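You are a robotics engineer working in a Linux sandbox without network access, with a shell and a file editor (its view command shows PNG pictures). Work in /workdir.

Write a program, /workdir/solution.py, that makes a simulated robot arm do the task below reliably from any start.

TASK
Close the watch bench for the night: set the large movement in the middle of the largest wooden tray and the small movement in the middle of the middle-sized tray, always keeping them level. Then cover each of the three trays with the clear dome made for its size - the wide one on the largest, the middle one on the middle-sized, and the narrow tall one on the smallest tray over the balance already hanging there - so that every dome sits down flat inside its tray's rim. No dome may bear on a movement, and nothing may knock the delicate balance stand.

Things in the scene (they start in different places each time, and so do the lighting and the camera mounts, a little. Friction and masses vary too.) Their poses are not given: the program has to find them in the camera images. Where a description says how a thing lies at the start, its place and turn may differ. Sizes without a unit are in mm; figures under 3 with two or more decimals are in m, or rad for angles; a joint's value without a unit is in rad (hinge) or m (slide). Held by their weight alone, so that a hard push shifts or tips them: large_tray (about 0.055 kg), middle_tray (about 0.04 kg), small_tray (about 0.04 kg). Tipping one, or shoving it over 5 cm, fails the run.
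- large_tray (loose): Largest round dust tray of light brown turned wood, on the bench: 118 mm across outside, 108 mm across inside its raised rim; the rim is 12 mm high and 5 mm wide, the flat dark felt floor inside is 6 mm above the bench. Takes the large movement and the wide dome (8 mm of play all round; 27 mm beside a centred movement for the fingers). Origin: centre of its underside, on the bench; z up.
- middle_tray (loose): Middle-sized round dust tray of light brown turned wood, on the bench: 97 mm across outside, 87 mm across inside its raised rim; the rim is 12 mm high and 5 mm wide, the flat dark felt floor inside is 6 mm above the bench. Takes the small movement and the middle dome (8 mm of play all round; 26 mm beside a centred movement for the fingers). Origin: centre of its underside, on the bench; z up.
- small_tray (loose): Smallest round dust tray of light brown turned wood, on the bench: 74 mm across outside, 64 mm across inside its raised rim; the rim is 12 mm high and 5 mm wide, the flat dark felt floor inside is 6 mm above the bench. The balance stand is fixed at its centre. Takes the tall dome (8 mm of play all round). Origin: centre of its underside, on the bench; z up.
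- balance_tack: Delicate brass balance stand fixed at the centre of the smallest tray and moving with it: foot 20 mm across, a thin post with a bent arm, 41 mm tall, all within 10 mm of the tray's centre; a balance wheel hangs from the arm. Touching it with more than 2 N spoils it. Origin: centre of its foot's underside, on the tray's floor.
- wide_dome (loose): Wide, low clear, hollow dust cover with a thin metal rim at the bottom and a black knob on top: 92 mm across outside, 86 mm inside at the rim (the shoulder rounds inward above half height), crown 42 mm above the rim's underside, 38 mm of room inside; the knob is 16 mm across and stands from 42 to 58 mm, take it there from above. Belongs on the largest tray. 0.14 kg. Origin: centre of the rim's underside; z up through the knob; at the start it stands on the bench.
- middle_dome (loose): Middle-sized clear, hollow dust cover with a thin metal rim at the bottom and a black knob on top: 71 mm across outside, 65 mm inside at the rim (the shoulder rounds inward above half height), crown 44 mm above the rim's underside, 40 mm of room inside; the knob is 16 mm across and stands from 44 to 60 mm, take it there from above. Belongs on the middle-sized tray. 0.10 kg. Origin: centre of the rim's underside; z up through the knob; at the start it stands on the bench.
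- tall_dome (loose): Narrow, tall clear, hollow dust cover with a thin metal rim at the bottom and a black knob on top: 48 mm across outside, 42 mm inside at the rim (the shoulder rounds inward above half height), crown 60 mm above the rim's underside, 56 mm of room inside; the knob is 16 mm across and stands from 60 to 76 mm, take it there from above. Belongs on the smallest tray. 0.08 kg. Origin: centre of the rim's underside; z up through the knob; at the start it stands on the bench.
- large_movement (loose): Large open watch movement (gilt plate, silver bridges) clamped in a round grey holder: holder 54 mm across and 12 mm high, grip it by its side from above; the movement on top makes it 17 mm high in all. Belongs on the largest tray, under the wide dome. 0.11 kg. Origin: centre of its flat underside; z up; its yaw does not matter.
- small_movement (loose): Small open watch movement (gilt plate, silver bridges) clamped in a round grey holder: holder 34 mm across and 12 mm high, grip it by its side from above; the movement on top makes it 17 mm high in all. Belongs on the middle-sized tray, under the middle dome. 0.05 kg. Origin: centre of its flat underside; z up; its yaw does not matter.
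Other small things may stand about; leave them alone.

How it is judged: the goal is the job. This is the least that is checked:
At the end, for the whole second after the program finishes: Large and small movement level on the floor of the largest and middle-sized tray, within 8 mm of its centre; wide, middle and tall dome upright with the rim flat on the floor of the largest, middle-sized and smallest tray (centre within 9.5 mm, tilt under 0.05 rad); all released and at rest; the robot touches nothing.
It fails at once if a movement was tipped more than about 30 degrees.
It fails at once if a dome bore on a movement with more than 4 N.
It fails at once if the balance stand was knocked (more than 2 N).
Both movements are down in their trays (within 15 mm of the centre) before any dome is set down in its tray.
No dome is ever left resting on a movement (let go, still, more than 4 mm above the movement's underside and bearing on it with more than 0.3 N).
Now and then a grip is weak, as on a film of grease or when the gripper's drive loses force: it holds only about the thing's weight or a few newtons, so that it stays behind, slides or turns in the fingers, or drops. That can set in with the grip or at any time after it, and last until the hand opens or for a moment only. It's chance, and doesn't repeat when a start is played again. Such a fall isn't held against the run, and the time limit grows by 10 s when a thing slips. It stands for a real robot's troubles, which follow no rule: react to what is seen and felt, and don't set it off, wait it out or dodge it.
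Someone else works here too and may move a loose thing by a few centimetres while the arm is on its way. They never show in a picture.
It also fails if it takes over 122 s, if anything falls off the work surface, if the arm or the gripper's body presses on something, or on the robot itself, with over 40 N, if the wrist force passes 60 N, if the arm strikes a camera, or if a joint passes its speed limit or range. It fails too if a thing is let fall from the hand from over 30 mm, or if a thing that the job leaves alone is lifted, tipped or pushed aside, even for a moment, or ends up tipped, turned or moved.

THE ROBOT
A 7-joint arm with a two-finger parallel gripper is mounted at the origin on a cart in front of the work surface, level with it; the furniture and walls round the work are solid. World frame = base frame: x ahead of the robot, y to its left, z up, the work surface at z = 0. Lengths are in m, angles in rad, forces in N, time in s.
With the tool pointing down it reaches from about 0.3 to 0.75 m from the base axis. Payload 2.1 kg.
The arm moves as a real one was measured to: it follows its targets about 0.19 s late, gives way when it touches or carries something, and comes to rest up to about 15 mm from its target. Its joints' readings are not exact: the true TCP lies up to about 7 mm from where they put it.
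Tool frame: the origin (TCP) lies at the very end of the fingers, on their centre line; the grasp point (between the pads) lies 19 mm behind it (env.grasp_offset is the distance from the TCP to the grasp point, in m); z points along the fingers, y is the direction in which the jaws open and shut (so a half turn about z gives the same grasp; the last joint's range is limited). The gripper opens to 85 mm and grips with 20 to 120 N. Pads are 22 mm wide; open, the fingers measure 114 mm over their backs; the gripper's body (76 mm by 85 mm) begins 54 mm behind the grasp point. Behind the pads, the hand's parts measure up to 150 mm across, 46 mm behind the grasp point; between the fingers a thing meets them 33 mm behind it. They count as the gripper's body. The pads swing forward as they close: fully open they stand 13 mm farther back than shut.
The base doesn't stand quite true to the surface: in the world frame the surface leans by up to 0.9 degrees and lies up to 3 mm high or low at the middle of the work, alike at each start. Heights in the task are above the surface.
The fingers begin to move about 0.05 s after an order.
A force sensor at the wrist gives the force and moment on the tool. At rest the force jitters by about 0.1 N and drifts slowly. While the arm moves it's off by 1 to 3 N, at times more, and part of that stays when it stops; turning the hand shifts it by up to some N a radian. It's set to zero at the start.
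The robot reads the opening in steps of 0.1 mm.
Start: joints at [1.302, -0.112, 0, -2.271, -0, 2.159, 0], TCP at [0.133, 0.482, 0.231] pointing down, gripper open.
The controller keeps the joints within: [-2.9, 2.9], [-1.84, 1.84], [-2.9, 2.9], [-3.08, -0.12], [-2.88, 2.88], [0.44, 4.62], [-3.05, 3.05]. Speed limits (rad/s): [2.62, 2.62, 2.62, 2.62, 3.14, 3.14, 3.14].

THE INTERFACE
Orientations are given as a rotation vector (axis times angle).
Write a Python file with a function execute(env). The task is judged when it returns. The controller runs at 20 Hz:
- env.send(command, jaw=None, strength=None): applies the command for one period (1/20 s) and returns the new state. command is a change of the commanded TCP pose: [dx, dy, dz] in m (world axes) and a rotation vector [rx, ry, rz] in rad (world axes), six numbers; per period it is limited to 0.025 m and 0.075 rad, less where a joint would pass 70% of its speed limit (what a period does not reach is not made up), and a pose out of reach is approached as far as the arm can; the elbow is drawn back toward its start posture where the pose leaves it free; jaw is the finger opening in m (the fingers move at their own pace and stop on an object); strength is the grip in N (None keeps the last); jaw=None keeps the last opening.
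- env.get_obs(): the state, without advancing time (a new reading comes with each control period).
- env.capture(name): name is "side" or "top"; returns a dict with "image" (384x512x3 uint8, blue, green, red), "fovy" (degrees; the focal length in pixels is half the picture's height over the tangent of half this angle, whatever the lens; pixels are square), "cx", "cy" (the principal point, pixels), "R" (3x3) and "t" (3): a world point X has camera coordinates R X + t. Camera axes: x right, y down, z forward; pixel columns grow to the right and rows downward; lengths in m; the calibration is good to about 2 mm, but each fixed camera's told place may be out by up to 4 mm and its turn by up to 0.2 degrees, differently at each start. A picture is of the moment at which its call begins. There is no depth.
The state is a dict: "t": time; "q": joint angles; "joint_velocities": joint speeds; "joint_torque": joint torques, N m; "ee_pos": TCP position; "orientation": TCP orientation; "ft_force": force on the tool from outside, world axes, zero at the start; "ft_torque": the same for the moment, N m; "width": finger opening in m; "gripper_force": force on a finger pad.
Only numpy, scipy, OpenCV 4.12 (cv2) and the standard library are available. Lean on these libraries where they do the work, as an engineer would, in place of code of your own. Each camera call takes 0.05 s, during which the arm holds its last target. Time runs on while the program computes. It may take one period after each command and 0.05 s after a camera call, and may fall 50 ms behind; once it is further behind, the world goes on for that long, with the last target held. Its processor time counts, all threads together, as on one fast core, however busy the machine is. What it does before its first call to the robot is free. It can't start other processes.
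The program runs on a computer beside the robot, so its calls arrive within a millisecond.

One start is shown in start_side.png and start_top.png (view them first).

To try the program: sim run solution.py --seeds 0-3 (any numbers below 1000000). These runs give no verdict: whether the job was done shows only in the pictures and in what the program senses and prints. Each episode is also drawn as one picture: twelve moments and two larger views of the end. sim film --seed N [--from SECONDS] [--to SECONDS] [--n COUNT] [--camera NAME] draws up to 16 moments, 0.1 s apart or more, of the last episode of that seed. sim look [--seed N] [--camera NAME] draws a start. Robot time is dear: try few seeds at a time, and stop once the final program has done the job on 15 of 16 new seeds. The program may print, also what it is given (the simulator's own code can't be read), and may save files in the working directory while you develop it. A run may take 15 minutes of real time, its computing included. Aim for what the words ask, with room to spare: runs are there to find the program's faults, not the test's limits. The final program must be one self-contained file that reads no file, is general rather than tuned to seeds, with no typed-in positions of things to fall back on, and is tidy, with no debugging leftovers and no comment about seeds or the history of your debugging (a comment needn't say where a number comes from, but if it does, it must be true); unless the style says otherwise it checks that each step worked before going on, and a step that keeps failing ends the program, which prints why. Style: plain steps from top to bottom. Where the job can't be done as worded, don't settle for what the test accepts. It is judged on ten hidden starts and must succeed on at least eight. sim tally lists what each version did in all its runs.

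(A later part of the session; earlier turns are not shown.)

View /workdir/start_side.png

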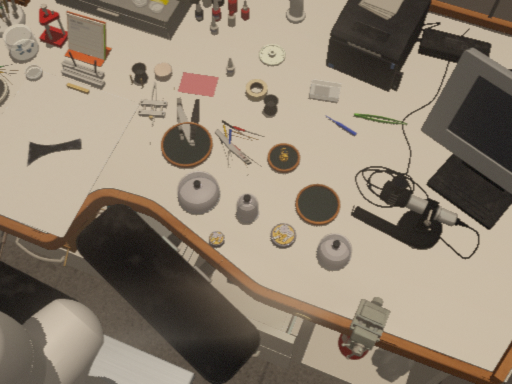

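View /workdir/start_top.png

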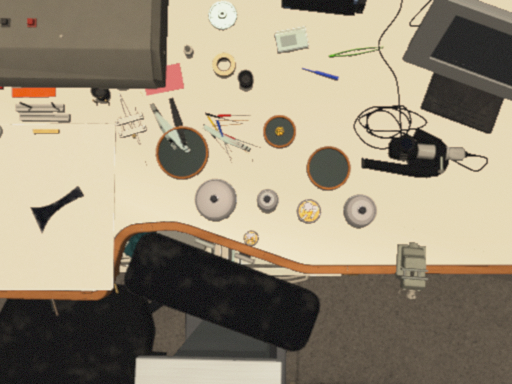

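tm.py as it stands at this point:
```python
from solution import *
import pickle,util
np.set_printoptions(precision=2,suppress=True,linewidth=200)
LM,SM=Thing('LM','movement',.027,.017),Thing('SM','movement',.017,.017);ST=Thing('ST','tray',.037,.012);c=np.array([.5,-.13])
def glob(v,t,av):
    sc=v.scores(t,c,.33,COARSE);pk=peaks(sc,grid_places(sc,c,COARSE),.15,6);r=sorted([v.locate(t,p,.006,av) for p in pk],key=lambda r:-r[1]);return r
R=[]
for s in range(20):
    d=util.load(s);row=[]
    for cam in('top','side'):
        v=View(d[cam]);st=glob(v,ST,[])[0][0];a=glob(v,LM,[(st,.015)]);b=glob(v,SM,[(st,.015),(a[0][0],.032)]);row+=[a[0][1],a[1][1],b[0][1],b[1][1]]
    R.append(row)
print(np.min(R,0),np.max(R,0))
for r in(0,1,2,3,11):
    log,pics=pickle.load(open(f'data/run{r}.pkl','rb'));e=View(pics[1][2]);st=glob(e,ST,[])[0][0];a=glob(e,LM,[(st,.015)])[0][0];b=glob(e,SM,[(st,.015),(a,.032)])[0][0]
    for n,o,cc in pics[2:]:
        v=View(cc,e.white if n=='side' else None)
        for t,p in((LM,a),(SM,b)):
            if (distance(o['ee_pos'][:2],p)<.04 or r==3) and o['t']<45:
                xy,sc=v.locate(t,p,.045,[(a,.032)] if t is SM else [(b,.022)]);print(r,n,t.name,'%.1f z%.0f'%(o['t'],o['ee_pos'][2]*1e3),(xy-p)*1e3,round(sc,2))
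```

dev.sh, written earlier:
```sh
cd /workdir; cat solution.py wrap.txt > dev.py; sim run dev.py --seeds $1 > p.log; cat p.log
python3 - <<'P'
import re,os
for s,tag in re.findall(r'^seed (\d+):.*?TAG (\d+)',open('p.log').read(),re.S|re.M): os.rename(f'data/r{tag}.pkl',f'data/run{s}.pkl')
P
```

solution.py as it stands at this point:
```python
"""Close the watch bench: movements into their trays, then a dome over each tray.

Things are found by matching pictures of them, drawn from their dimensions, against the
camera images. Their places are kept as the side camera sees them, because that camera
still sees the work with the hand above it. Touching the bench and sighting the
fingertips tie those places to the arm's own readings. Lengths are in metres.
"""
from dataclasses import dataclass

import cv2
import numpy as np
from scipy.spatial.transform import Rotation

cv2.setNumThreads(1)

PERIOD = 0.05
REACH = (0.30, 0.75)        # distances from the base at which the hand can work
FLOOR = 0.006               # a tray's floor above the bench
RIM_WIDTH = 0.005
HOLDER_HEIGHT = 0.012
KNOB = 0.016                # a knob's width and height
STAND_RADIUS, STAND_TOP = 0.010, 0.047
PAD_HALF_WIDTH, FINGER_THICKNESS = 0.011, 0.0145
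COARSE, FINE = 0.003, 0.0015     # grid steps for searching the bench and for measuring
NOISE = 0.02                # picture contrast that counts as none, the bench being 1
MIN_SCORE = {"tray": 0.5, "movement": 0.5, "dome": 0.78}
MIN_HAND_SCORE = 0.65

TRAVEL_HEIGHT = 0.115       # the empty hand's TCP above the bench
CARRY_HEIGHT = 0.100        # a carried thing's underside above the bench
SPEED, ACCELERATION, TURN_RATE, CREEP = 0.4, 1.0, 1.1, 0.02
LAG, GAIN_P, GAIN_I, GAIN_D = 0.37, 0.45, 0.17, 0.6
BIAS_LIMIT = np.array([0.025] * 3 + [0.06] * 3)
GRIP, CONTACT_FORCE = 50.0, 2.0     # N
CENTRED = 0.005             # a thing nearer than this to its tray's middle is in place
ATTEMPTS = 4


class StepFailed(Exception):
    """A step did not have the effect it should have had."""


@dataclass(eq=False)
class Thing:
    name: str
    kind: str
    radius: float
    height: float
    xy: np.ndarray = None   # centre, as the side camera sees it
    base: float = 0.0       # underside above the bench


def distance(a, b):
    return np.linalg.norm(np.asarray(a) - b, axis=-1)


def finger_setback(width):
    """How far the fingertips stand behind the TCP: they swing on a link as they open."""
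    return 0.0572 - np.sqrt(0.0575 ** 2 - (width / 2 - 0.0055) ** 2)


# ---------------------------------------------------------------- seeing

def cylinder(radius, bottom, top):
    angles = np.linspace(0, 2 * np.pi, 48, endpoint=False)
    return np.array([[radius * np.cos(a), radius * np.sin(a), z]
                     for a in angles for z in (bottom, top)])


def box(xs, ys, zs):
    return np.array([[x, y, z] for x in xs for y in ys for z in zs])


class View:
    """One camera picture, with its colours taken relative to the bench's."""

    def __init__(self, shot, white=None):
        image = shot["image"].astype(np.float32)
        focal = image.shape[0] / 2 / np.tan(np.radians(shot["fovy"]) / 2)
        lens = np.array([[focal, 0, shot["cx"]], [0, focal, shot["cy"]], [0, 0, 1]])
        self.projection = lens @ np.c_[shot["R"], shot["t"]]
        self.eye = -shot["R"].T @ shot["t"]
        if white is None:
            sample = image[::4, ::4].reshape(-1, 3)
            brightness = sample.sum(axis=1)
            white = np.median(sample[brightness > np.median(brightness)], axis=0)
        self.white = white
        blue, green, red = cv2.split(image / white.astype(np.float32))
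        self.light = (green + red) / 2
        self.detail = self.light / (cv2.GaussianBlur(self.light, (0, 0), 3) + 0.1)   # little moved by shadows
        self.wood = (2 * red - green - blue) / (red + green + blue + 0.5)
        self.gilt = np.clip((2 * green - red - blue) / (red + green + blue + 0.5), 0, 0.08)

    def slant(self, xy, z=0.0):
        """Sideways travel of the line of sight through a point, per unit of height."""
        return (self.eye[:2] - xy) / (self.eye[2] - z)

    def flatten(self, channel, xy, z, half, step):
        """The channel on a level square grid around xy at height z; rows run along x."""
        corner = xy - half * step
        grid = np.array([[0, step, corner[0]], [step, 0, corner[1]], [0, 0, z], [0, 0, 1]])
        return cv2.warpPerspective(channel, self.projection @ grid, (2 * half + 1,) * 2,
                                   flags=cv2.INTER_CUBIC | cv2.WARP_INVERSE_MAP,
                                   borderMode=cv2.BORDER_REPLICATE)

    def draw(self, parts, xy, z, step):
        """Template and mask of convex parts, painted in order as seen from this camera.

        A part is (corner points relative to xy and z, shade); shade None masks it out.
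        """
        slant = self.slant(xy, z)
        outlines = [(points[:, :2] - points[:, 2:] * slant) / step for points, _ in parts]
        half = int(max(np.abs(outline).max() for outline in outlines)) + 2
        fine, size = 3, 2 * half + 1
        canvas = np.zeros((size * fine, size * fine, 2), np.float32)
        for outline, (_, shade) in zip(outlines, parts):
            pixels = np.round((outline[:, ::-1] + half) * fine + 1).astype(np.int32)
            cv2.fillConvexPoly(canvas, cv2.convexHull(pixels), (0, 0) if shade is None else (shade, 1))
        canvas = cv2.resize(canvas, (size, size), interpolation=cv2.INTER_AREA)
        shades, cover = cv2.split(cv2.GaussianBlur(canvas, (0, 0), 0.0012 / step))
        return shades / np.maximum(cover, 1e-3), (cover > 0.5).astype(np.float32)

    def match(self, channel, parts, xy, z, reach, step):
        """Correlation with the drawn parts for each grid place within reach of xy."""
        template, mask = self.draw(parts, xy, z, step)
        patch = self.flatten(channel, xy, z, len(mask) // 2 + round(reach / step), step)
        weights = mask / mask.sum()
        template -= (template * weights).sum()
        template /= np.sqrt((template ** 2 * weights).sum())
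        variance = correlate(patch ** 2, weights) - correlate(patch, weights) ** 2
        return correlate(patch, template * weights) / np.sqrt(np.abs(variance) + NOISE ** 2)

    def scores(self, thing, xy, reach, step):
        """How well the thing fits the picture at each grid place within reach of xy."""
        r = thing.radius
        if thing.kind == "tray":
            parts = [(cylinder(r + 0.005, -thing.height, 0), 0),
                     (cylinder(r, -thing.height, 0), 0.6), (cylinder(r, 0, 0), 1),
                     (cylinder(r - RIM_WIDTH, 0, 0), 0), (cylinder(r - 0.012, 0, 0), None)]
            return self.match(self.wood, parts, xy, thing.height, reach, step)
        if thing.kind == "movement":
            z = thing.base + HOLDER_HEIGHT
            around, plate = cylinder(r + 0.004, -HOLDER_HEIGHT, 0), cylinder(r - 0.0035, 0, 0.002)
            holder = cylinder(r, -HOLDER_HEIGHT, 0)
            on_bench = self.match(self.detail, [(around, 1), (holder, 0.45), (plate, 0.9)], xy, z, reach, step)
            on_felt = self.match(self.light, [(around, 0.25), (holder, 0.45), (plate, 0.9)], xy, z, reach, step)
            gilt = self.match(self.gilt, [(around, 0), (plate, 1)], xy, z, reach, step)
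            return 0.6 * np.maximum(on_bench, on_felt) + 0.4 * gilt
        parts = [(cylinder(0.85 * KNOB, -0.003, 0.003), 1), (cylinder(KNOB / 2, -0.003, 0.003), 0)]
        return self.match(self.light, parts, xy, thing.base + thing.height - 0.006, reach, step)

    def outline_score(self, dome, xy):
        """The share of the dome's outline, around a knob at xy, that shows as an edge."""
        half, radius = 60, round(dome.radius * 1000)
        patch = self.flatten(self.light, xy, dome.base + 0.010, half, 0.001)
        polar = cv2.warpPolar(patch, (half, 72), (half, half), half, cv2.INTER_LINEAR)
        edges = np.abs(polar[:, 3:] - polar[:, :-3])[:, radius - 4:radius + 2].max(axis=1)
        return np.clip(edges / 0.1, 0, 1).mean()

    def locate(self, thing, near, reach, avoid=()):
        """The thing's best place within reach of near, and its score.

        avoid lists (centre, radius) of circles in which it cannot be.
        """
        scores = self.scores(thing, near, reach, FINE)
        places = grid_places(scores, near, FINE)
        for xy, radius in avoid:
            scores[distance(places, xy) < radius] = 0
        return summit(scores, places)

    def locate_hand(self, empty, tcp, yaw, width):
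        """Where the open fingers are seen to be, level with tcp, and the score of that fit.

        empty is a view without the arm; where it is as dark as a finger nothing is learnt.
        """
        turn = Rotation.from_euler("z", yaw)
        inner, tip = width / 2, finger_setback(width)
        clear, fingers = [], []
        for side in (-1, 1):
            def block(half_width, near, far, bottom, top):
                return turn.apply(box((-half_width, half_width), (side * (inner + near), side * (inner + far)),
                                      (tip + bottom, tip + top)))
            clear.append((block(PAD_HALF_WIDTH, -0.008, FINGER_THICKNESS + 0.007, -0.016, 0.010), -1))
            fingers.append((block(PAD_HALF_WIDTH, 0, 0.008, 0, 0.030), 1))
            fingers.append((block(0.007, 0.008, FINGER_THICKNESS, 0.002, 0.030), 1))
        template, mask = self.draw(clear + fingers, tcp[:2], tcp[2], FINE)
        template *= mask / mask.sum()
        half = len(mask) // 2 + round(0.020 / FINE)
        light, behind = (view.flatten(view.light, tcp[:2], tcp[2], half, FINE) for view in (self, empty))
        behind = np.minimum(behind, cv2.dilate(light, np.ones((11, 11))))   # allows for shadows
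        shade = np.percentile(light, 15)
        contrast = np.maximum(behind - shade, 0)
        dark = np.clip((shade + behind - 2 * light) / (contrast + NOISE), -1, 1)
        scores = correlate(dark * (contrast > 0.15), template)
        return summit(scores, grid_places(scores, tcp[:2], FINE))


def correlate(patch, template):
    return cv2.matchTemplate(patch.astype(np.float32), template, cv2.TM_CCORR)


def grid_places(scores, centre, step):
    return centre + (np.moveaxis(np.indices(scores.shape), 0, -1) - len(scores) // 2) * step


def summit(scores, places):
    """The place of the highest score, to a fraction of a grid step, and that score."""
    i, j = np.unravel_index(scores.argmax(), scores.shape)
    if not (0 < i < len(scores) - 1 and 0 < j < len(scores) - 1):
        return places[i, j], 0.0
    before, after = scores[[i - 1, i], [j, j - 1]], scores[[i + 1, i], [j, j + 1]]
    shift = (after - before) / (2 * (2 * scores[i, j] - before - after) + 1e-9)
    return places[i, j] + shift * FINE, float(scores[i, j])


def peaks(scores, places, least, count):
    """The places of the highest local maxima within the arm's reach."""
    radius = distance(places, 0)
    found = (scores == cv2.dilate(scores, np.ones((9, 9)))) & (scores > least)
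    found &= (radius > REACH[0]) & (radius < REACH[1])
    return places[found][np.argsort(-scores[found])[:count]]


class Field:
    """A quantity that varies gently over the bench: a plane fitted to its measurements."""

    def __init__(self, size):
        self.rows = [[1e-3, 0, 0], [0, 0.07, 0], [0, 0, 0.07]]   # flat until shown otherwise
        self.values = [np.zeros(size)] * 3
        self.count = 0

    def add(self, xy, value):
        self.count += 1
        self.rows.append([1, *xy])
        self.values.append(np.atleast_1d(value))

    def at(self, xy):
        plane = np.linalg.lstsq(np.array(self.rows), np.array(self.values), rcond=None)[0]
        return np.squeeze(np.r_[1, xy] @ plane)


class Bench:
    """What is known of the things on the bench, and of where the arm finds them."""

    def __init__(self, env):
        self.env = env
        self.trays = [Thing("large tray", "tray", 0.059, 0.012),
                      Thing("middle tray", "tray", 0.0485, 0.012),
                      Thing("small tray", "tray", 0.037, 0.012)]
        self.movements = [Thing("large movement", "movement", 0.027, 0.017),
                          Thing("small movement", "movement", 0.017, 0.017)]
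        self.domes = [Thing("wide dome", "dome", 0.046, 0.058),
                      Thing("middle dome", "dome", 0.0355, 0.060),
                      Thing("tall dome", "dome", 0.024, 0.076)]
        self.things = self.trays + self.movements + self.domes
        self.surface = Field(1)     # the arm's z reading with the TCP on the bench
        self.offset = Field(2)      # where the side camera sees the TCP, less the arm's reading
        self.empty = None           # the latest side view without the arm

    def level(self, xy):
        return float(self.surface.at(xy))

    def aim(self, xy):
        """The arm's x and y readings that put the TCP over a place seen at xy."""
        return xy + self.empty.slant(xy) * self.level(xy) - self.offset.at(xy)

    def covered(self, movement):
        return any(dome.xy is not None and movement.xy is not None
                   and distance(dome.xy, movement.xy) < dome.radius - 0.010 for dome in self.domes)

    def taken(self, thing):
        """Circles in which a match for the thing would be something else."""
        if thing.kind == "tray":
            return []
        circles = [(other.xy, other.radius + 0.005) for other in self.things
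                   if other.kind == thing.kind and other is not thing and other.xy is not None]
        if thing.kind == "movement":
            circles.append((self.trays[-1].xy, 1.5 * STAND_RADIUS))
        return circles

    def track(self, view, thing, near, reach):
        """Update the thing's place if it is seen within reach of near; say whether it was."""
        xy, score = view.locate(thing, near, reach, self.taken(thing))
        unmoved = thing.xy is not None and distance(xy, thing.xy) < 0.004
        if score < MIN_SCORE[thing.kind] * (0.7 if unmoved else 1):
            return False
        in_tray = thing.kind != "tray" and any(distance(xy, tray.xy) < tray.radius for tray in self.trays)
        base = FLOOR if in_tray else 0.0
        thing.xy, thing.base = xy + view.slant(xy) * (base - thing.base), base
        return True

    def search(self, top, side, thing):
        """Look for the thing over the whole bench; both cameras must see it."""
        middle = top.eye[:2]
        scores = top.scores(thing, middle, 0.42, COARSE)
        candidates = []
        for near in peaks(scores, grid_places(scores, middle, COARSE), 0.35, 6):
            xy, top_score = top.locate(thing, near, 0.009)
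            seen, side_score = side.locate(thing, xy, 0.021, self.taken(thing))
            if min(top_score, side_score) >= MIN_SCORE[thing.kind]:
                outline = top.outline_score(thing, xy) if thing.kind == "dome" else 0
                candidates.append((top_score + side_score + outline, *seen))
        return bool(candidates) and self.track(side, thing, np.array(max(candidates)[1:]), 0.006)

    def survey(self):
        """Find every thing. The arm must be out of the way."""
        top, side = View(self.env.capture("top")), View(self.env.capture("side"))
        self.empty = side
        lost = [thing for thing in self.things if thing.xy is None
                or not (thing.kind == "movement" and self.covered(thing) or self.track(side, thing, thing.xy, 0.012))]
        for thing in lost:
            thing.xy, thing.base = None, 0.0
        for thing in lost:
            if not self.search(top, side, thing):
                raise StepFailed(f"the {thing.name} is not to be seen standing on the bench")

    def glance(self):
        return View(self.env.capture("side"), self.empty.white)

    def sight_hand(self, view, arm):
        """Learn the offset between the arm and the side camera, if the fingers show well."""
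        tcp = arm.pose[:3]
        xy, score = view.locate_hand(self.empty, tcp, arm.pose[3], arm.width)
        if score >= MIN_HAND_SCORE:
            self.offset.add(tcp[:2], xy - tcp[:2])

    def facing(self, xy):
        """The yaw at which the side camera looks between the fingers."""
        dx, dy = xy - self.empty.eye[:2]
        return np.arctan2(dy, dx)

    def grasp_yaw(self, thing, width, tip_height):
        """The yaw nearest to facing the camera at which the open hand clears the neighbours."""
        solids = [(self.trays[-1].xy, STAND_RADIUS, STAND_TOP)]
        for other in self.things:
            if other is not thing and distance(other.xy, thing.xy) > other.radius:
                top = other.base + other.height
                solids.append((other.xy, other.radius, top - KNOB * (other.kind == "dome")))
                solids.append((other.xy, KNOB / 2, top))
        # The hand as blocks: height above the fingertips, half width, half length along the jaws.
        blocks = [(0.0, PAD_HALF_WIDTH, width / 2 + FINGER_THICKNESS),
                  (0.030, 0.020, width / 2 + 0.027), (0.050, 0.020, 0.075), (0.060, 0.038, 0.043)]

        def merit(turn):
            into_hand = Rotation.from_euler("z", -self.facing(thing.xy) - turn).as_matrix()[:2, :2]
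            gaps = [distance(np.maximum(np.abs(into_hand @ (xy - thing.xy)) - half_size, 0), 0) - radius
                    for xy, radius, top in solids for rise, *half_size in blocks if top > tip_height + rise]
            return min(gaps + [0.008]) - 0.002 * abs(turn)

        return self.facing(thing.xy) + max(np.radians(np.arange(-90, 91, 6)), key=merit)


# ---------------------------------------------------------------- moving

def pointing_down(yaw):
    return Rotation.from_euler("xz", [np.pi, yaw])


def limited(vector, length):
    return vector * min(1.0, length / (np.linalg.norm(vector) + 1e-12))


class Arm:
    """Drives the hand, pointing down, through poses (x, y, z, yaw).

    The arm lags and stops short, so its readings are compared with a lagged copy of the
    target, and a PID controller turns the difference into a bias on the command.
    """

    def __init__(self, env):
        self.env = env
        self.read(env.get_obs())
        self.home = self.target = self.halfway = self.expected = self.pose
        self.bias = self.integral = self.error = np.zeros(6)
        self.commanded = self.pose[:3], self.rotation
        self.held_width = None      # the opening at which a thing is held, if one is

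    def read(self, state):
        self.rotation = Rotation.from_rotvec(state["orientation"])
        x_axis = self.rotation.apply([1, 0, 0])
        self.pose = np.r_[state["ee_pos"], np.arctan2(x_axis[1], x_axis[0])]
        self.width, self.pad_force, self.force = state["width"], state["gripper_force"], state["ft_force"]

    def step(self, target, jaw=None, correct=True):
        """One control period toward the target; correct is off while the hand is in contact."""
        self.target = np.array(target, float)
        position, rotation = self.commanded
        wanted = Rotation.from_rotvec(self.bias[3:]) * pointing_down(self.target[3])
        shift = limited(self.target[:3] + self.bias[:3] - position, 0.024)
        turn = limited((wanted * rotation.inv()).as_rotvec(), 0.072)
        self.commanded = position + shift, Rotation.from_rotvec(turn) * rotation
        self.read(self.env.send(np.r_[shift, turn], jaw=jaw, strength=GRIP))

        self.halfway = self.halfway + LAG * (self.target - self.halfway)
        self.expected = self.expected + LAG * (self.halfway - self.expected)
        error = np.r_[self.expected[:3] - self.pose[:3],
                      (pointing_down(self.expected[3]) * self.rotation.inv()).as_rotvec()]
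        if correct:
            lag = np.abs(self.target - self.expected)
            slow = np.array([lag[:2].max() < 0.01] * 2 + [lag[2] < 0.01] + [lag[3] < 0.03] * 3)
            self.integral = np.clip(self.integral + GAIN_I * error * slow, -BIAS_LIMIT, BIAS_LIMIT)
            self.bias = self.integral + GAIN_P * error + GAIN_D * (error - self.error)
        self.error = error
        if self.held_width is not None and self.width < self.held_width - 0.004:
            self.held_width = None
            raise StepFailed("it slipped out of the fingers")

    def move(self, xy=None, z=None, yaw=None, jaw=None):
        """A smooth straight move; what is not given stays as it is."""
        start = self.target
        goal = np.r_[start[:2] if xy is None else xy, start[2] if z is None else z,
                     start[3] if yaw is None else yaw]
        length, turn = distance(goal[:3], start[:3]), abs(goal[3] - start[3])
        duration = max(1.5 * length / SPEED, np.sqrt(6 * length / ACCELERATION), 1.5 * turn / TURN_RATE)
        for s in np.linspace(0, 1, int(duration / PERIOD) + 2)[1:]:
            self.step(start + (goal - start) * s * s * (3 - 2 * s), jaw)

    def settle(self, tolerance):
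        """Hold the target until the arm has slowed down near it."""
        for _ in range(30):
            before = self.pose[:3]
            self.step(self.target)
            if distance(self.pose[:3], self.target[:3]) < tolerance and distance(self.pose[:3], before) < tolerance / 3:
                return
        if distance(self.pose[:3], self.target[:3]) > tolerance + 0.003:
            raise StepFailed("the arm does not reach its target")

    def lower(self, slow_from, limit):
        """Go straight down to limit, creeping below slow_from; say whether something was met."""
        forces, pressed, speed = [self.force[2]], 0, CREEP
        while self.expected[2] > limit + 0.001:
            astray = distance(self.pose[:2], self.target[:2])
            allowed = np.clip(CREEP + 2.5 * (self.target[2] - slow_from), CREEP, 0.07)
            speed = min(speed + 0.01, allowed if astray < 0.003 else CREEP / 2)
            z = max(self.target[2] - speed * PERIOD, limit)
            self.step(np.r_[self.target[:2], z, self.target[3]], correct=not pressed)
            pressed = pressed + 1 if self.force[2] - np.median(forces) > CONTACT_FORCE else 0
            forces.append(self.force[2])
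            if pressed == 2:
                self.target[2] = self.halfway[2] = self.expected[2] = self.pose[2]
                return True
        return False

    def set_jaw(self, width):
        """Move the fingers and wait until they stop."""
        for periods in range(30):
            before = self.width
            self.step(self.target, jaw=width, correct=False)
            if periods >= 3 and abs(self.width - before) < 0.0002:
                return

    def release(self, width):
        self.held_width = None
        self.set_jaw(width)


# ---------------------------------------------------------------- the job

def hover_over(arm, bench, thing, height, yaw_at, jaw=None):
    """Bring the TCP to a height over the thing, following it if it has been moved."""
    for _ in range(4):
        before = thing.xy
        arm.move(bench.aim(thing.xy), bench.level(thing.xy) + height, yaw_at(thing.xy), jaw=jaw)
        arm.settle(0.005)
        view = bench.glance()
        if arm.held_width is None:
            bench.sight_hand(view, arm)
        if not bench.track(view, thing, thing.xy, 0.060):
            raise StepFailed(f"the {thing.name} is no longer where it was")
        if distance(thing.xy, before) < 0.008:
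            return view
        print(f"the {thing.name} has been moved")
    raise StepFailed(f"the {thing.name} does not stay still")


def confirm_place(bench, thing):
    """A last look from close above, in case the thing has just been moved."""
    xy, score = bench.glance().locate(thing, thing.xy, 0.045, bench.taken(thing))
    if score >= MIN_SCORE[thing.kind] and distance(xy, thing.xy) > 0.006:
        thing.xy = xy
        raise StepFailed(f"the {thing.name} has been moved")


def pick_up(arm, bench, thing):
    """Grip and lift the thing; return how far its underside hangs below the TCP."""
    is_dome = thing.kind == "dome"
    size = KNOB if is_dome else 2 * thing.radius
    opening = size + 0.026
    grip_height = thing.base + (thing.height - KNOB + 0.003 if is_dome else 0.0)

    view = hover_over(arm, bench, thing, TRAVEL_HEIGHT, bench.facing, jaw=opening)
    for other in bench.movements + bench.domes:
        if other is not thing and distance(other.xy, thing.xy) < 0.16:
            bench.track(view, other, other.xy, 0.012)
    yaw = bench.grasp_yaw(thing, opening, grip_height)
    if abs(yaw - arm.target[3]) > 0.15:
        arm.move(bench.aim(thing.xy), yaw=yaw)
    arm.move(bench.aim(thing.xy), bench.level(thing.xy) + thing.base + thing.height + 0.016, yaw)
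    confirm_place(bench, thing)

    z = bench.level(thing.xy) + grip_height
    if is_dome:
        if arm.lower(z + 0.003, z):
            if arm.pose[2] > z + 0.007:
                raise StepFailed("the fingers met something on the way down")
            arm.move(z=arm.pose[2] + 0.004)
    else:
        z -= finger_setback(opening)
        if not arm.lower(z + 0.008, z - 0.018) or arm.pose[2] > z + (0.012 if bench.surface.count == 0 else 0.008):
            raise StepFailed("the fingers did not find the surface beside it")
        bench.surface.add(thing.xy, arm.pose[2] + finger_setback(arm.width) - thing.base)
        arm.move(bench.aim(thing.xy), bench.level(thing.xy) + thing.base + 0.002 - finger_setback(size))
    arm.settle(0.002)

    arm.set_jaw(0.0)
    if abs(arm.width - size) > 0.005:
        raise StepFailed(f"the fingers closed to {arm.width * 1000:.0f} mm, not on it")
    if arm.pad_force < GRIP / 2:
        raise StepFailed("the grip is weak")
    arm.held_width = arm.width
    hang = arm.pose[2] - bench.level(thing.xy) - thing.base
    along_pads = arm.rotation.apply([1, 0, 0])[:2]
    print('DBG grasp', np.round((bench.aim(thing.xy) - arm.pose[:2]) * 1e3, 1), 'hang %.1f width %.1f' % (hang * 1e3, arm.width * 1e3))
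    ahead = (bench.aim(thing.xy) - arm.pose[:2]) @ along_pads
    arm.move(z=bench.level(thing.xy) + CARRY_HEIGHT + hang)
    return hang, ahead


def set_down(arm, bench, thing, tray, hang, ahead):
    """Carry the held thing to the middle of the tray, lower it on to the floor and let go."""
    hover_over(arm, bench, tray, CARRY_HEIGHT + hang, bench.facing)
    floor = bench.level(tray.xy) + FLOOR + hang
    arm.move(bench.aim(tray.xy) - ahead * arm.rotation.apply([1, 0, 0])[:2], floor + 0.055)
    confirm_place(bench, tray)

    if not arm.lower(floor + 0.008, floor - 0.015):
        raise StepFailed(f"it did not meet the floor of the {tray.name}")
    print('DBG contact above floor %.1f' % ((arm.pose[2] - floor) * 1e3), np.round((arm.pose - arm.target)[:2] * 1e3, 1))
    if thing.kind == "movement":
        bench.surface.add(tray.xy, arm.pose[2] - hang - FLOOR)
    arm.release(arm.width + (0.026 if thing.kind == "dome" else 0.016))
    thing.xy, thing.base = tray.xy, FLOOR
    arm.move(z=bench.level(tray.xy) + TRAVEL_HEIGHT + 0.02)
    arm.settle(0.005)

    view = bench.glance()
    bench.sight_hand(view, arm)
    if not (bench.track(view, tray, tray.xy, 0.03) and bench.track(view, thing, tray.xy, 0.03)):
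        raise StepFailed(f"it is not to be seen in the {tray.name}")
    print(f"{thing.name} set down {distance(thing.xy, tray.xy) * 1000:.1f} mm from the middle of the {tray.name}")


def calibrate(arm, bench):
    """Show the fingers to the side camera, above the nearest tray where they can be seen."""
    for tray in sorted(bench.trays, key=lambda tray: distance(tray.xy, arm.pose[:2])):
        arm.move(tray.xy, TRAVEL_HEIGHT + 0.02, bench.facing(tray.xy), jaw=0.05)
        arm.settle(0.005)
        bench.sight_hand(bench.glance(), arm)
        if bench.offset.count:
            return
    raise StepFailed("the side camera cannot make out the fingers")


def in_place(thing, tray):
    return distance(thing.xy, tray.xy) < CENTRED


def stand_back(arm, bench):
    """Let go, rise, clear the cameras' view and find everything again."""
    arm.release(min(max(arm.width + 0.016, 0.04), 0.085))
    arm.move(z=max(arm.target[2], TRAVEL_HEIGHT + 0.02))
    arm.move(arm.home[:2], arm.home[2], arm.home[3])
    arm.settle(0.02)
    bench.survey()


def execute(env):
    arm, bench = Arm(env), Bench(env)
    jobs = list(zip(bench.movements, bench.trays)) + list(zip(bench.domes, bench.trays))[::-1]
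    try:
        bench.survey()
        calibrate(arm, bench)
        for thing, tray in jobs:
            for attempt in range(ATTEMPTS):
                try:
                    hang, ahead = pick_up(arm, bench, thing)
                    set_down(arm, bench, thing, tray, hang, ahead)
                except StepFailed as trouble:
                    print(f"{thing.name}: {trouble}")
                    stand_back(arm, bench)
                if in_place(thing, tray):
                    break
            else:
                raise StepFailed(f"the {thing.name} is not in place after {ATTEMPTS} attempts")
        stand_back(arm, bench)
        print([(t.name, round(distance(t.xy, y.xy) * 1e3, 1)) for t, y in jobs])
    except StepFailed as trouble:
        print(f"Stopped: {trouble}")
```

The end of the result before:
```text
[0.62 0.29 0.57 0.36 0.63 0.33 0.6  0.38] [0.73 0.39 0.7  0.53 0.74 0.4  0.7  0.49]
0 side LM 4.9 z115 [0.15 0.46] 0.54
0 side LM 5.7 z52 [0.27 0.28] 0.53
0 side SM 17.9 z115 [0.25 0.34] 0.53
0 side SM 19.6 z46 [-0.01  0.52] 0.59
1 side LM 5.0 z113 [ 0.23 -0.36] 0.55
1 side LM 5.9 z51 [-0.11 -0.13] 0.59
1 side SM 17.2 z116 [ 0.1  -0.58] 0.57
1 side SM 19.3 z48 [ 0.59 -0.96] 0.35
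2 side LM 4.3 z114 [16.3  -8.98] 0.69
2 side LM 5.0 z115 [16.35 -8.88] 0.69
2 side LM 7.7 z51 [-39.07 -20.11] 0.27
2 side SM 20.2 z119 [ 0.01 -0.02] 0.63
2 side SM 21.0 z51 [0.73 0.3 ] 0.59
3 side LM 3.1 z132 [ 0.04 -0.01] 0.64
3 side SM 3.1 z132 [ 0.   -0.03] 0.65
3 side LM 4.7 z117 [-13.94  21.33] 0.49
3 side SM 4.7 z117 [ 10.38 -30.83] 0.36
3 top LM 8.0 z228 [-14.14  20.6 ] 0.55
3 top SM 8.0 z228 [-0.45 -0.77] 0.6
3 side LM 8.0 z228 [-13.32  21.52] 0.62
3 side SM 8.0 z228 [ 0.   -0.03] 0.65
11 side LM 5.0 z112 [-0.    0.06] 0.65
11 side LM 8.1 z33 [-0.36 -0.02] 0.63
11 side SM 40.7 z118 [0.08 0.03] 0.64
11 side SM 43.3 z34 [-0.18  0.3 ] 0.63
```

```bash
cd /workdir; cp solution.py keep.py; for v in "0, 0.2" "0.02, 0.12" "0.03, 0.3"; do sed -i -E "s/\+ 0.5\), [0-9.]+, [0-9.]+\)/+ 0.5), $v)/" solution.py; echo $v; python3 tm.py | awk 'NR==1{print} NR>1{printf "%s ",$NF}'; echo; done
```

```text
0, 0.2
[0.62 0.29 0.57 0.36 0.63 0.33 0.6  0.38] [0.73 0.39 0.71 0.53 0.74 0.4  0.7  0.49]
0.54 0.53 0.53 0.59 0.55 0.59 0.57 0.36 0.69 0.69 0.27 0.63 0.6 0.64 0.65 0.49 0.36 0.55 0.6 0.62 0.65 0.65 0.63 0.64 0.63 
0.02, 0.12
[0.59 0.29 0.52 0.34 0.58 0.34 0.53 0.39] [0.7  0.35 0.68 0.48 0.7  0.39 0.67 0.43]
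0.5 0.49 0.49 0.55 0.5 0.54 0.52 0.31 0.65 0.65 0.28 0.59 0.56 0.6 0.61 0.44 0.38 0.51 0.55 0.58 0.61 0.6 0.59 0.58 0.58 
0.03, 0.3
[0.57 0.29 0.5  0.34 0.55 0.35 0.5  0.4 ] [0.69 0.36 0.67 0.44 0.69 0.39 0.65 0.43]
0.48 0.46 0.46 0.52 0.47 0.52 0.49 0.32 0.64 0.64 0.28 0.57 0.54 0.58 0.58 0.41 0.39 0.49 0.52 0.56 0.58 0.58 0.56 0.56 0.55
```

```bash
cd /workdir; python3 - <<'E'
import re
s=open('solution.py').read()
s=re.sub(r"        self.gilt = .*\n","        yellowness = np.clip(((green - blue) - 0.7 * (red - green)) / (0.1 * self.light + 0.01), 0, 1)\n        self.gilt = yellowness * (green - blue) / (red + green + blue + 0.5)\n",s)
open('solution.py','w').write(s)
E
python3 tm.py | awk 'NR==1{print} NR>1{printf "%s ",$NF}'
```

```text
[0.65 0.29 0.61 0.32 0.65 0.35 0.65 0.39] [0.73 0.38 0.71 0.41 0.74 0.42 0.72 0.43]
0.57 0.56 0.58 0.64 0.59 0.63 0.63 0.4 0.71 0.71 0.29 0.66 0.63 0.66 0.69 0.52 0.37 0.57 0.64 0.62 0.69 0.68 0.66 0.67 0.67
```

```bash
cd /workdir; python3 - <<'E'
s=open('solution.py').read()
head=s[:s.index('PERIOD = 0.05')]
vision=s[s.index('def distance(a, b):'):s.index('class Field:')]
arm=s[s.index('# ---------------------------------------------------------------- moving'):s.index('# ---------------------------------------------------------------- the job')]
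consts='''# The scene and the hand
REACH = (0.30, 0.75)        # distances from the base at which the hand can work
FLOOR = 0.006               # a tray's floor above the bench
RIM_WIDTH = 0.005
HOLDER_HEIGHT = 0.012
KNOB = 0.016                # a knob's width and height
STAND_RADIUS, STAND_TOP = 0.010, 0.047
PAD_HALF_WIDTH, FINGER_THICKNESS = 0.011, 0.0145

# Seeing
COARSE, FINE = 0.003, 0.0015    # grid steps for searching the bench and for measuring
NOISE = 0.02                    # picture contrast that counts as none, the bench being 1
MIN_SCORE = {"tray": 0.5, "movement": 0.47, "dome": 0.78, "hand": 0.62}
SIGHTING_WIDTH = 0.042          # an opening at which the wrist hides neither finger

# Moving
PERIOD = 0.05
SPEED, ACCELERATION, TURN_RATE = 0.4, 1.0, 1.1
CREEP = 0.02                    # the speed at which contact is made
LAG = np.array([0.38, 0.38, 0.32, 0.38])    # the arm as two first-order lags, per period
GAIN_P, GAIN_I, GAIN_D = 0.45, 0.16, 0.6
BIAS_LIMIT = np.array([0.025] * 3 + [0.06] * 3)
GRIP, CONTACT_FORCE = 50.0, 2.0     # N

# The job
TRAVEL_HEIGHT = 0.120       # the empty hand's TCP above the bench
CARRY_HEIGHT = 0.100        # a carried thing's underside above the bench
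CENTRED = 0.0055            # a thing nearer than this to its tray's middle is in place
ATTEMPTS = 5


class StepFailed(Exception):
    """A step did not have the effect it should have had."""


@dataclass(eq=False)
class Thing:
    name: str
    kind: str
    radius: float
    height: float
    xy: np.ndarray = None   # centre, as the side camera sees it
    base: float = 0.0       # underside above the bench
    seated: bool = False    # felt to sit flat in its tray, and seen there ever since


@dataclass
class Hold:
    """Where a held thing is, from the TCP."""
    below: float            # down to its underside
    ahead: float            # along the pads to its centre


'''
bench='''class Field:
    """A quantity that varies gently over the bench: a plane fitted to its measurements."""

    def __init__(self, size):
        self.rows = [[1e-3, 0, 0], [0, 0.07, 0], [0, 0, 0.07]]   # flat until shown otherwise
        self.values = [np.zeros(size)] * 3
        self.measured = False

    def add(self, xy, value):
        self.rows.append([1, *xy])
        self.values.append(np.atleast_1d(value))
        self.measured = True

    def at(self, xy):
        plane = np.linalg.lstsq(np.array(self.rows), np.array(self.values), rcond=None)[0]
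        return np.squeeze(np.r_[1, xy] @ plane)


class Bench:
    """What is known of the things on the bench, and of where the arm finds them."""

    def __init__(self, env):
        self.env = env
        self.trays = [Thing("large tray", "tray", 0.059, 0.012),
                      Thing("middle tray", "tray", 0.0485, 0.012),
                      Thing("small tray", "tray", 0.037, 0.012)]
        self.movements = [Thing("large movement", "movement", 0.027, 0.017),
                          Thing("small movement", "movement", 0.017, 0.017)]
        self.domes = [Thing("wide dome", "dome", 0.046, 0.058),
                      Thing("middle dome", "dome", 0.0355, 0.060),
                      Thing("tall dome", "dome", 0.024, 0.076)]
        self.things = self.trays + self.movements + self.domes
        self.surface = Field(1)     # the arm's z reading with the TCP on the bench
        self.offset = Field(2)      # where the side camera sees the TCP, less the arm's reading
        self.empty = None           # the latest side view without the arm

    def level(self, xy):
        return float(self.surface.at(xy))

    def learn_level(self, xy, level):
        """Note a felt height of the bench, unless the hand must have felt something else."""
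        if abs(level - self.level(xy)) < (0.005 if self.surface.measured else 0.011):
            self.surface.add(xy, level)

    def aim(self, xy):
        """The arm's x and y readings that put the TCP over a place seen at xy."""
        return xy + self.empty.slant(xy) * self.level(xy) - self.offset.at(xy)

    def taken(self, thing):
        """Circles in which a match for the thing would be something else."""
        if thing.kind == "tray":
            return []
        circles = [(other.xy, other.radius + 0.005) for other in self.things
                   if other.kind == thing.kind and other is not thing and other.xy is not None]
        if thing.kind == "movement":
            circles.append((self.trays[-1].xy, 1.5 * STAND_RADIUS))
        return circles

    def track(self, view, thing, near, reach):
        """Update the thing's place if it is seen within reach of near; say whether it was."""
        xy, score = view.locate(thing, near, reach, self.taken(thing))
        unmoved = thing.xy is not None and distance(xy, thing.xy) < 0.004
        if score < MIN_SCORE[thing.kind] * (0.7 if unmoved else 1):
            return False
        in_tray = thing.kind != "tray" and any(distance(xy, tray.xy) < tray.radius for tray in self.trays)
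        base = FLOOR if in_tray else 0.0
        thing.xy, thing.base = xy + view.slant(xy) * (base - thing.base), base
        return True

    def search(self, top, side, thing):
        """Look for the thing over the whole bench; say whether both cameras saw it."""
        thing.base = 0.0
        middle = top.eye[:2]
        scores = top.scores(thing, middle, 0.42, COARSE)
        candidates = []
        for near in peaks(scores, grid_places(scores, middle, COARSE), 0.3, 8):
            xy, top_score = top.locate(thing, near, 0.009)
            seen, side_score = side.locate(thing, xy, 0.021, self.taken(thing))
            if min(top_score, side_score) >= 0.85 * MIN_SCORE[thing.kind]:
                outline = top.outline_score(thing, xy) if thing.kind == "dome" else 0
                candidates.append((top_score + side_score + outline, *seen))
        if not candidates:
            return False
        thing.xy = np.array(max(candidates)[1:])
        return self.track(side, thing, thing.xy, 0.006)

    def survey(self):
        """Find every thing, the larger of a kind first. The arm must be out of the way."""
        top, side = View(self.env.capture("top")), View(self.env.capture("side"))
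        self.empty = side
        last_seen = {thing: thing.xy for thing in self.things}
        for thing in self.movements + self.domes:
            if not thing.seated:
                thing.xy = None
        for thing in self.trays + self.domes + self.movements:
            if thing.kind == "movement" and thing.seated and any(
                    distance(dome.xy, thing.xy) < dome.radius + thing.radius for dome in self.domes):
                continue    # hidden by a dome
            if thing.seated and self.track(side, thing, last_seen[thing], 0.015):
                continue
            thing.seated = False
            if not self.search(top, side, thing):
                raise StepFailed(f"the {thing.name} is not to be seen upright on the bench")

    def glance(self):
        return View(self.env.capture("side"), self.empty.white)

    def has_moved(self, thing):
        """A quick look from close above: is the thing clearly seen somewhere else?"""
        before = thing.xy
        if self.track(self.glance(), thing, before, 0.045) and distance(thing.xy, before) > 0.006:
            print(f"the {thing.name} has been moved")
            return True
        thing.xy = before
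        return False

    def sight_hand(self, view, arm):
        """Learn the offset between the arm and the side camera, if the fingers show well."""
        tcp = arm.pose[:3]
        xy, score = view.locate_hand(self.empty, tcp, arm.pose[3], arm.width)
        if score >= MIN_SCORE["hand"]:
            self.offset.add(tcp[:2], xy - tcp[:2])

    def facing(self, xy):
        """The yaw at which the side camera looks between the fingers."""
        dx, dy = xy - self.empty.eye[:2]
        return np.arctan2(dy, dx)

    def obstacles(self, thing):
        """Everything but the thing, as upright cylinders (centre, radius, top)."""
        solids = [(self.trays[-1].xy, STAND_RADIUS, STAND_TOP)]
        for tray in self.trays:
            rim = cylinder(tray.radius - RIM_WIDTH / 2, 0, 0)[::2, :2]
            solids += [(tray.xy + point, RIM_WIDTH / 2, tray.height) for point in rim]
        for other in self.movements + self.domes:
            if other is not thing:
                top = other.base + other.height
                solids.append((other.xy, other.radius, top - KNOB * (other.kind == "dome")))
                solids.append((other.xy, KNOB / 2, top))
        return [np.array(column) for column in zip(*solids)]

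    def grasp_yaw(self, thing, width, tip_height):
        """The yaw nearest to facing the camera at which the open hand clears the neighbours."""
        centres, radii, tops = self.obstacles(thing)
        # The hand as blocks: height above the fingertips, half width, half length along the jaws.
        blocks = [(0.0, PAD_HALF_WIDTH, width / 2 + FINGER_THICKNESS),
                  (0.030, 0.020, width / 2 + 0.027), (0.050, 0.020, 0.075), (0.060, 0.038, 0.043)]

        def merit(turn):
            into_hand = Rotation.from_euler("z", -self.facing(thing.xy) - turn).as_matrix()[:2, :2]
            places = np.abs((centres - thing.xy) @ into_hand.T)
            gap = 0.008     # more room than this is of no use
            for rise, *half_size in blocks:
                gaps = distance(np.maximum(places - half_size, 0), 0) - radii
                gap = gaps[tops > tip_height + rise].min(initial=gap)
            return gap - 0.002 * abs(turn)

        return self.facing(thing.xy) + max(np.radians(np.arange(-90, 91, 6)), key=merit)


'''
job='''# ---------------------------------------------------------------- the job

def calibrate(arm, bench):
    """Show the fingers to the side camera above each tray."""
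    for tray in sorted(bench.trays, key=lambda tray: distance(tray.xy, arm.pose[:2])):
        arm.move(tray.xy, TRAVEL_HEIGHT, bench.facing(tray.xy), jaw=SIGHTING_WIDTH)
        arm.settle(0.005)
        bench.sight_hand(bench.glance(), arm)
    if not bench.offset.measured:
        raise StepFailed("the side camera cannot make out the fingers")


def hover_over(arm, bench, thing, height):
    """Bring the TCP to a height over the thing, following it if it is moved; return the view."""
    for _ in range(4):
        before = thing.xy
        jaw = None if arm.holding else SIGHTING_WIDTH
        arm.move(bench.aim(before), bench.level(before) + height, bench.facing(before), jaw)
        arm.settle(0.005)
        view = bench.glance()
        if not bench.track(view, thing, before, 0.060):
            raise StepFailed(f"the {thing.name} is no longer where it was")
        if distance(thing.xy, before) < 0.008:
            return view
        print(f"the {thing.name} has been moved")
    raise StepFailed(f"the {thing.name} does not stay still")


def grip(arm, bench, thing):
    """Take a dome by its knob or a movement by its holder, and say how it is held."""
    is_dome = thing.kind == "dome"
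    size = KNOB if is_dome else 2 * thing.radius
    opening = size + (0.026 if is_dome else 0.018 if thing.base else 0.022)

    # Look at the fingers, the thing and its neighbours, then come down to just above it.
    view = hover_over(arm, bench, thing, TRAVEL_HEIGHT)
    bench.sight_hand(view, arm)
    for other in bench.movements + bench.domes:
        if other is not thing and not other.seated and distance(other.xy, thing.xy) < 0.16:
            bench.track(view, other, other.xy, 0.035)
    tip_height = thing.base + (thing.height - KNOB + 0.003 if is_dome else 0.0)
    yaw = bench.grasp_yaw(thing, opening, tip_height)
    if abs(yaw - arm.target[3]) > 0.15:
        arm.move(bench.aim(thing.xy), yaw=yaw, jaw=opening)
    level = bench.level(thing.xy)
    arm.move(bench.aim(thing.xy), level + thing.base + thing.height + 0.018, yaw, opening)
    if bench.has_moved(thing):
        raise StepFailed("it was moved from under the fingers")

    # Stop clear of a dome's crown; beside a movement, feel for the surface and rise off it.
    z = level + tip_height
    if is_dome:
        if arm.lower(z + 0.003, z):
            if arm.pose[2] > z + 0.008:
                raise StepFailed("the fingers met something on the way down")
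            arm.move(z=arm.pose[2] + 0.004)
    else:
        z -= finger_setback(opening)
        if not arm.lower(z + 0.008, z - 0.016) or arm.pose[2] > z + 0.013:
            raise StepFailed("the fingers did not find the surface beside it")
        surface = arm.pose[2] + finger_setback(arm.width)
        bench.learn_level(thing.xy, surface - thing.base)
        arm.move(bench.aim(thing.xy), surface + 0.0025 - finger_setback(size))
    arm.settle(0.0025)

    arm.set_jaw(0.0)
    if abs(arm.width - size) > 0.006:
        raise StepFailed(f"the fingers closed to {arm.width * 1000:.0f} mm, not on it")
    if arm.pad_force < GRIP / 2:
        raise StepFailed("the grip is weak")
    arm.held_width = arm.width
    return Hold(below=arm.pose[2] - bench.level(thing.xy) - thing.base,
                ahead=(bench.aim(thing.xy) - arm.pose[:2]) @ arm.along_pads)


def let_go(arm, bench, thing):
    arm.release(SIGHTING_WIDTH if thing.kind == "dome" else arm.width + 0.018)
    arm.move(z=bench.level(arm.pose[:2]) + TRAVEL_HEIGHT + 0.015)


def carry_to(arm, bench, tray, hold):
    """Lift the held thing and bring it over the middle of the tray, above what stands there."""
    tray_was = tray.xy
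    for _ in range(3):
        arm.move(z=bench.level(arm.pose[:2]) + CARRY_HEIGHT + hold.below)
        view = hover_over(arm, bench, tray, CARRY_HEIGHT + hold.below)
        for movement in bench.movements:
            if movement.seated and distance(movement.xy, tray_was) < CENTRED < distance(tray.xy, tray_was):
                if not (bench.track(view, movement, tray.xy, 0.012) and in_place(movement, tray)):
                    raise StepFailed(f"the {movement.name} may not have moved with its tray")
        arm.move(bench.aim(tray.xy) - hold.ahead * arm.along_pads,
                 bench.level(tray.xy) + STAND_TOP + 0.016 + hold.below)
        if not bench.has_moved(tray):
            return
    raise StepFailed(f"the {tray.name} does not stay still")


def set_down(arm, bench, thing, tray, hold):
    """Lower the held thing on to the tray's floor, let go and look at the result."""
    floor = bench.level(tray.xy) + FLOOR + hold.below
    touched = arm.lower(floor + 0.008, floor - 0.012)
    early = arm.pose[2] - floor
    if early > 0.015:
        raise StepFailed(f"it met something above the {tray.name}")
    if touched and thing.kind == "movement":
        bench.learn_level(tray.xy, bench.level(tray.xy) + early)
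    let_go(arm, bench, thing)
    thing.xy, thing.base = tray.xy, FLOOR
    if thing.kind == "dome" and early > 0.004:
        raise StepFailed("it stopped short of the floor and may be on the rim")

    arm.settle(0.005)
    view = bench.glance()
    if not (bench.track(view, tray, tray.xy, 0.03) and bench.track(view, thing, tray.xy, 0.03)):
        raise StepFailed(f"it is not to be seen in the {tray.name}")
    thing.seated = True
    print(f"{thing.name}: set down {distance(thing.xy, tray.xy) * 1000:.1f} mm from the middle of the {tray.name}")


def put_back(arm, bench, thing, hold):
    """Return the held thing to where it was taken from."""
    rest = bench.level(thing.xy) + thing.base + hold.below
    arm.move(z=rest + CARRY_HEIGHT)
    arm.move(bench.aim(thing.xy) - hold.ahead * arm.along_pads, yaw=bench.facing(thing.xy))
    arm.settle(0.003)
    arm.lower(rest + 0.010, rest - 0.012)
    let_go(arm, bench, thing)


def stand_back(arm, bench):
    """Take the empty hand out of the cameras' view and find everything again."""
    arm.release(min(arm.width + 0.016, 0.085))
    arm.move(z=max(arm.target[2], TRAVEL_HEIGHT + 0.015))
    arm.move(arm.home[:2], arm.home[2], arm.home[3])
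    arm.settle(0.02)
    bench.survey()


def transfer(arm, bench, thing, tray):
    """One attempt at putting the thing in its tray. It ends with the hand empty and clear."""
    thing.seated = False
    try:
        hold = grip(arm, bench, thing)
        try:
            carry_to(arm, bench, tray, hold)
            set_down(arm, bench, thing, tray, hold)
        except StepFailed:
            if arm.holding:
                put_back(arm, bench, thing, hold)
            raise
    except StepFailed as trouble:
        print(f"{thing.name}: {trouble}")
        if arm.holding:
            raise
        stand_back(arm, bench)


def in_place(thing, tray):
    return thing.seated and distance(thing.xy, tray.xy) < CENTRED


def execute(env):
    arm, bench = Arm(env), Bench(env)
    # Movements first, then the tall dome, so that the balance is covered soonest.
    jobs = list(zip(bench.movements, bench.trays)) + list(zip(bench.domes, bench.trays))[::-1]
    attempts = Counter()

    def jobs_left():
        return [job for job in jobs if not in_place(*job)]

    try:
        bench.survey()
        calibrate(arm, bench)
        while jobs_left():
            thing, tray = jobs_left()[0]
            if attempts[thing] == ATTEMPTS:
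                raise StepFailed(f"the {thing.name} is not in place after {ATTEMPTS} attempts")
            attempts[thing] += 1
            transfer(arm, bench, thing, tray)
            if not jobs_left():
                stand_back(arm, bench)
        print("The bench is closed.")
    except StepFailed as trouble:
        print(f"Stopped: {trouble}")
'''
arm=arm.replace('''    def read(self, state):
        self.rotation = Rotation.from_rotvec(state["orientation"])
        x_axis = self.rotation.apply([1, 0, 0])
        self.pose = np.r_[state["ee_pos"], np.arctan2(x_axis[1], x_axis[0])]
''','''    @property
    def holding(self):
        return self.held_width is not None

    def read(self, state):
        self.rotation = Rotation.from_rotvec(state["orientation"])
        self.along_pads = self.rotation.apply([1, 0, 0])[:2]
        self.pose = np.r_[state["ee_pos"], np.arctan2(self.along_pads[1], self.along_pads[0])]
''').replace("if self.held_width is not None and self.width","if self.holding and self.width")
head=head.replace("from dataclasses","from collections import Counter\nfrom dataclasses")
open('solution.py','w').write(head+consts+vision+bench+arm+job)
w=open('wrap.txt').read()
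w=w.replace("    try:_execute(r)","""    l0=Arm.lower
    def l1(s,a,b):
        k=l0(s,a,b);print('   lower',k,'z-slow %.1f'%((s.pose[2]-a)*1e3),np.round((s.pose-s.target)[:2]*1e3,1),'held',s.held_width);return k
    Arm.lower=l1
    try:_execute(r)""").replace("print('   field',","np.ndim(v)>5 and print('   field',")
open('wrap.txt','w').write(w)
E
sed -i 's/cat p.log/grep -v -e TAG -e drawn -e printed -e lower p.log/' dev.sh; bash dev.sh 3-6; grep lower p.log
```

```text
seed 3: ran (82.2 s, 0.8 s of it while the program computed)
  peaks (forces smoothed over 0.04 s; joint_speed as a share of its limit): {'wrist_N': 12.0, 'joint_speed': 0.48}; upsets: ['large_movement was moved 25 mm at 3.5 s']
    7.9 the large movement has been moved
    19.3 large movement: set down 3.0 mm from the middle of the large tray
    31.9 small movement: set down 2.7 mm from the middle of the middle tray
    41.3 tall dome: it stopped short of the floor and may be on the rim
    56.0 tall dome: set down 1.3 mm from the middle of the small tray
    67.1 middle dome: set down 3.3 mm from the middle of the middle tray
    77.0 wide dome: set down 2.3 mm from the middle of the large tray
    80.6 The bench is closed.
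seed 4: ran (67.03 s, 0.82 s of it while the program computed)
  peaks (forces smoothed over 0.04 s; joint_speed as a share of its limit): {'wrist_N': 13.0, 'joint_speed': 0.47}
    18.7 large movement: set down 0.9 mm from the middle of the large tray
    30.9 small movement: set down 2.2 mm from the middle of the middle tray
    40.8 tall dome: set down 2.0 mm from the middle of the small tray
    51.4 middle dome: set down 0.8 mm from the middle of the middle tray
    61.8 wide dome: set down 2.6 mm from the middle of the large tray
    65.5 The bench is closed.
seed 5: ran (65.32 s, 0.92 s of it while the program computed)
  peaks (forces smoothed over 0.04 s; joint_speed as a share of its limit): {'wrist_N': 10.81, 'joint_speed': 0.4}
    19.1 large movement: set down 1.5 mm from the middle of the large tray
    30.6 small movement: set down 0.4 mm from the middle of the middle tray
    40.6 tall dome: set down 2.6 mm from the middle of the small tray
    51.2 middle dome: set down 2.5 mm from the middle of the middle tray
    61.2 wide dome: set down 1.0 mm from the middle of the large tray
    63.7 The bench is closed.
seed 6: ran (74.48 s, 0.48 s of it while the program computed)
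  peaks (forces smoothed over 0.04 s; joint_speed as a share of its limit): {'wrist_N': 10.35, 'joint_speed': 0.42}
    18.2 large movement: set down 1.5 mm from the middle of the large tray
    30.5 small movement: set down 3.9 mm from the middle of the middle tray
    39.9 tall dome: set down 1.5 mm from the middle of the small tray
    44.3 middle dome: it slipped out of the fingers
    59.4 middle dome: set down 1.2 mm from the middle of the middle tray
    70.3 wide dome: set down 2.6 mm from the middle of the large tray
    73.0 The bench is closed.
4 run
    11.2    lower True z-slow -7.7 [ 0.3 -0.1] held None
    17.9    lower True z-slow -9.7 [-0.7  0.6] held 0.051750000000000004
    23.5    lower True z-slow -7.2 [ 0.7 -0.2] held None
    30.1    lower True z-slow -8.1 [ 0.3 -0.6] held 0.0315
    35.6    lower False z-slow -2.0 [0.5 0.4] held None
    40.4    lower True z-slow -2.6 [0.5 0.4] held 0.0135
    50.6    lower False z-slow -1.6 [ 0.5 -0.3] held None
    54.8    lower True z-slow -8.1 [ 0.5 -0. ] held 0.013625
    59.9    lower False z-slow -1.4 [ 1.1 -0.1] held None
    65.9    lower True z-slow -7.1 [ 0.3 -1.5] held 0.013375
    70.4    lower False z-slow -1.3 [0.8 0.1] held None
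    75.7    lower True z-slow -8.2 [0.5 0.6] held 0.013375
    10.5    lower True z-slow -8.2 [0.3 0. ] held None
    17.3    lower True z-slow -8.0 [ 0.1 -0.4] held 0.051750000000000004
    22.7    lower True z-slow -6.9 [ 0.1 -0.2] held None
    29.5    lower True z-slow -8.9 [0.  0.8] held 0.0315
    34.3    lower False z-slow -2.0 [ 0.5 -0.4] held None
    39.6    lower True z-slow -8.2 [ 0.6 -0.5] held 0.013375
    44.9    lower False z-slow -1.3 [1.7 0.3] held None
    50.1    lower True z-slow -7.9 [-0.4 -0.5] held 0.013375
    55.1    lower False z-slow -1.7 [ 0.9 -0.2] held None
    60.6    lower True z-slow -7.0 [0.3 1. ] held 0.013375
    10.7    lower True z-slow -7.8 [ 0.4 -0.1] held None
    17.7    lower True z-slow -6.8 [-1.  -0.9] held 0.051750000000000004
    22.8    lower True z-slow -7.4 [0.2 0. ] held None
    29.3    lower True z-slow -1.1 [0.7 0.6] held 0.0315
    34.0    lower False z-slow -1.9 [ 0.6 -0.2] held None
    39.4    lower True z-slow -9.2 [1.2 0.8] held 0.013375
    44.1    lower False z-slow -1.5 [ 0.8 -0.3] held None
    50.0    lower True z-slow -7.1 [-0.2  0.2] held 0.01325
    54.6    lower False z-slow -1.0 [0.6 0.3] held None
    59.9    lower True z-slow -6.8 [ 0.4 -0.4] held 0.013375
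    9.8    lower True z-slow -8.2 [ 0.5 -0. ] held None
    16.8    lower True z-slow -7.0 [-1.1 -0.7] held 0.051750000000000004
    22.0    lower True z-slow -7.5 [0.2 0.1] held None
    28.8    lower True z-slow -8.1 [0.7 0.2] held 0.0315
    33.7    lower False z-slow -1.1 [ 0.3 -0.4] held None
    38.7    lower True z-slow -8.5 [0.7 0.6] held 0.013375
    43.4    lower False z-slow -1.4 [ 0.8 -0.5] held None
    52.5    lower False z-slow -0.7 [1.9 0.6] held None
    58.1    lower True z-slow -7.7 [-0.1  0.9] held 0.0135
    63.3    lower False z-slow -1.3 [ 0.9 -0.1] held None
    69.1    lower True z-slow -5.9 [ 0.3 -0.6] held 0.01325
```

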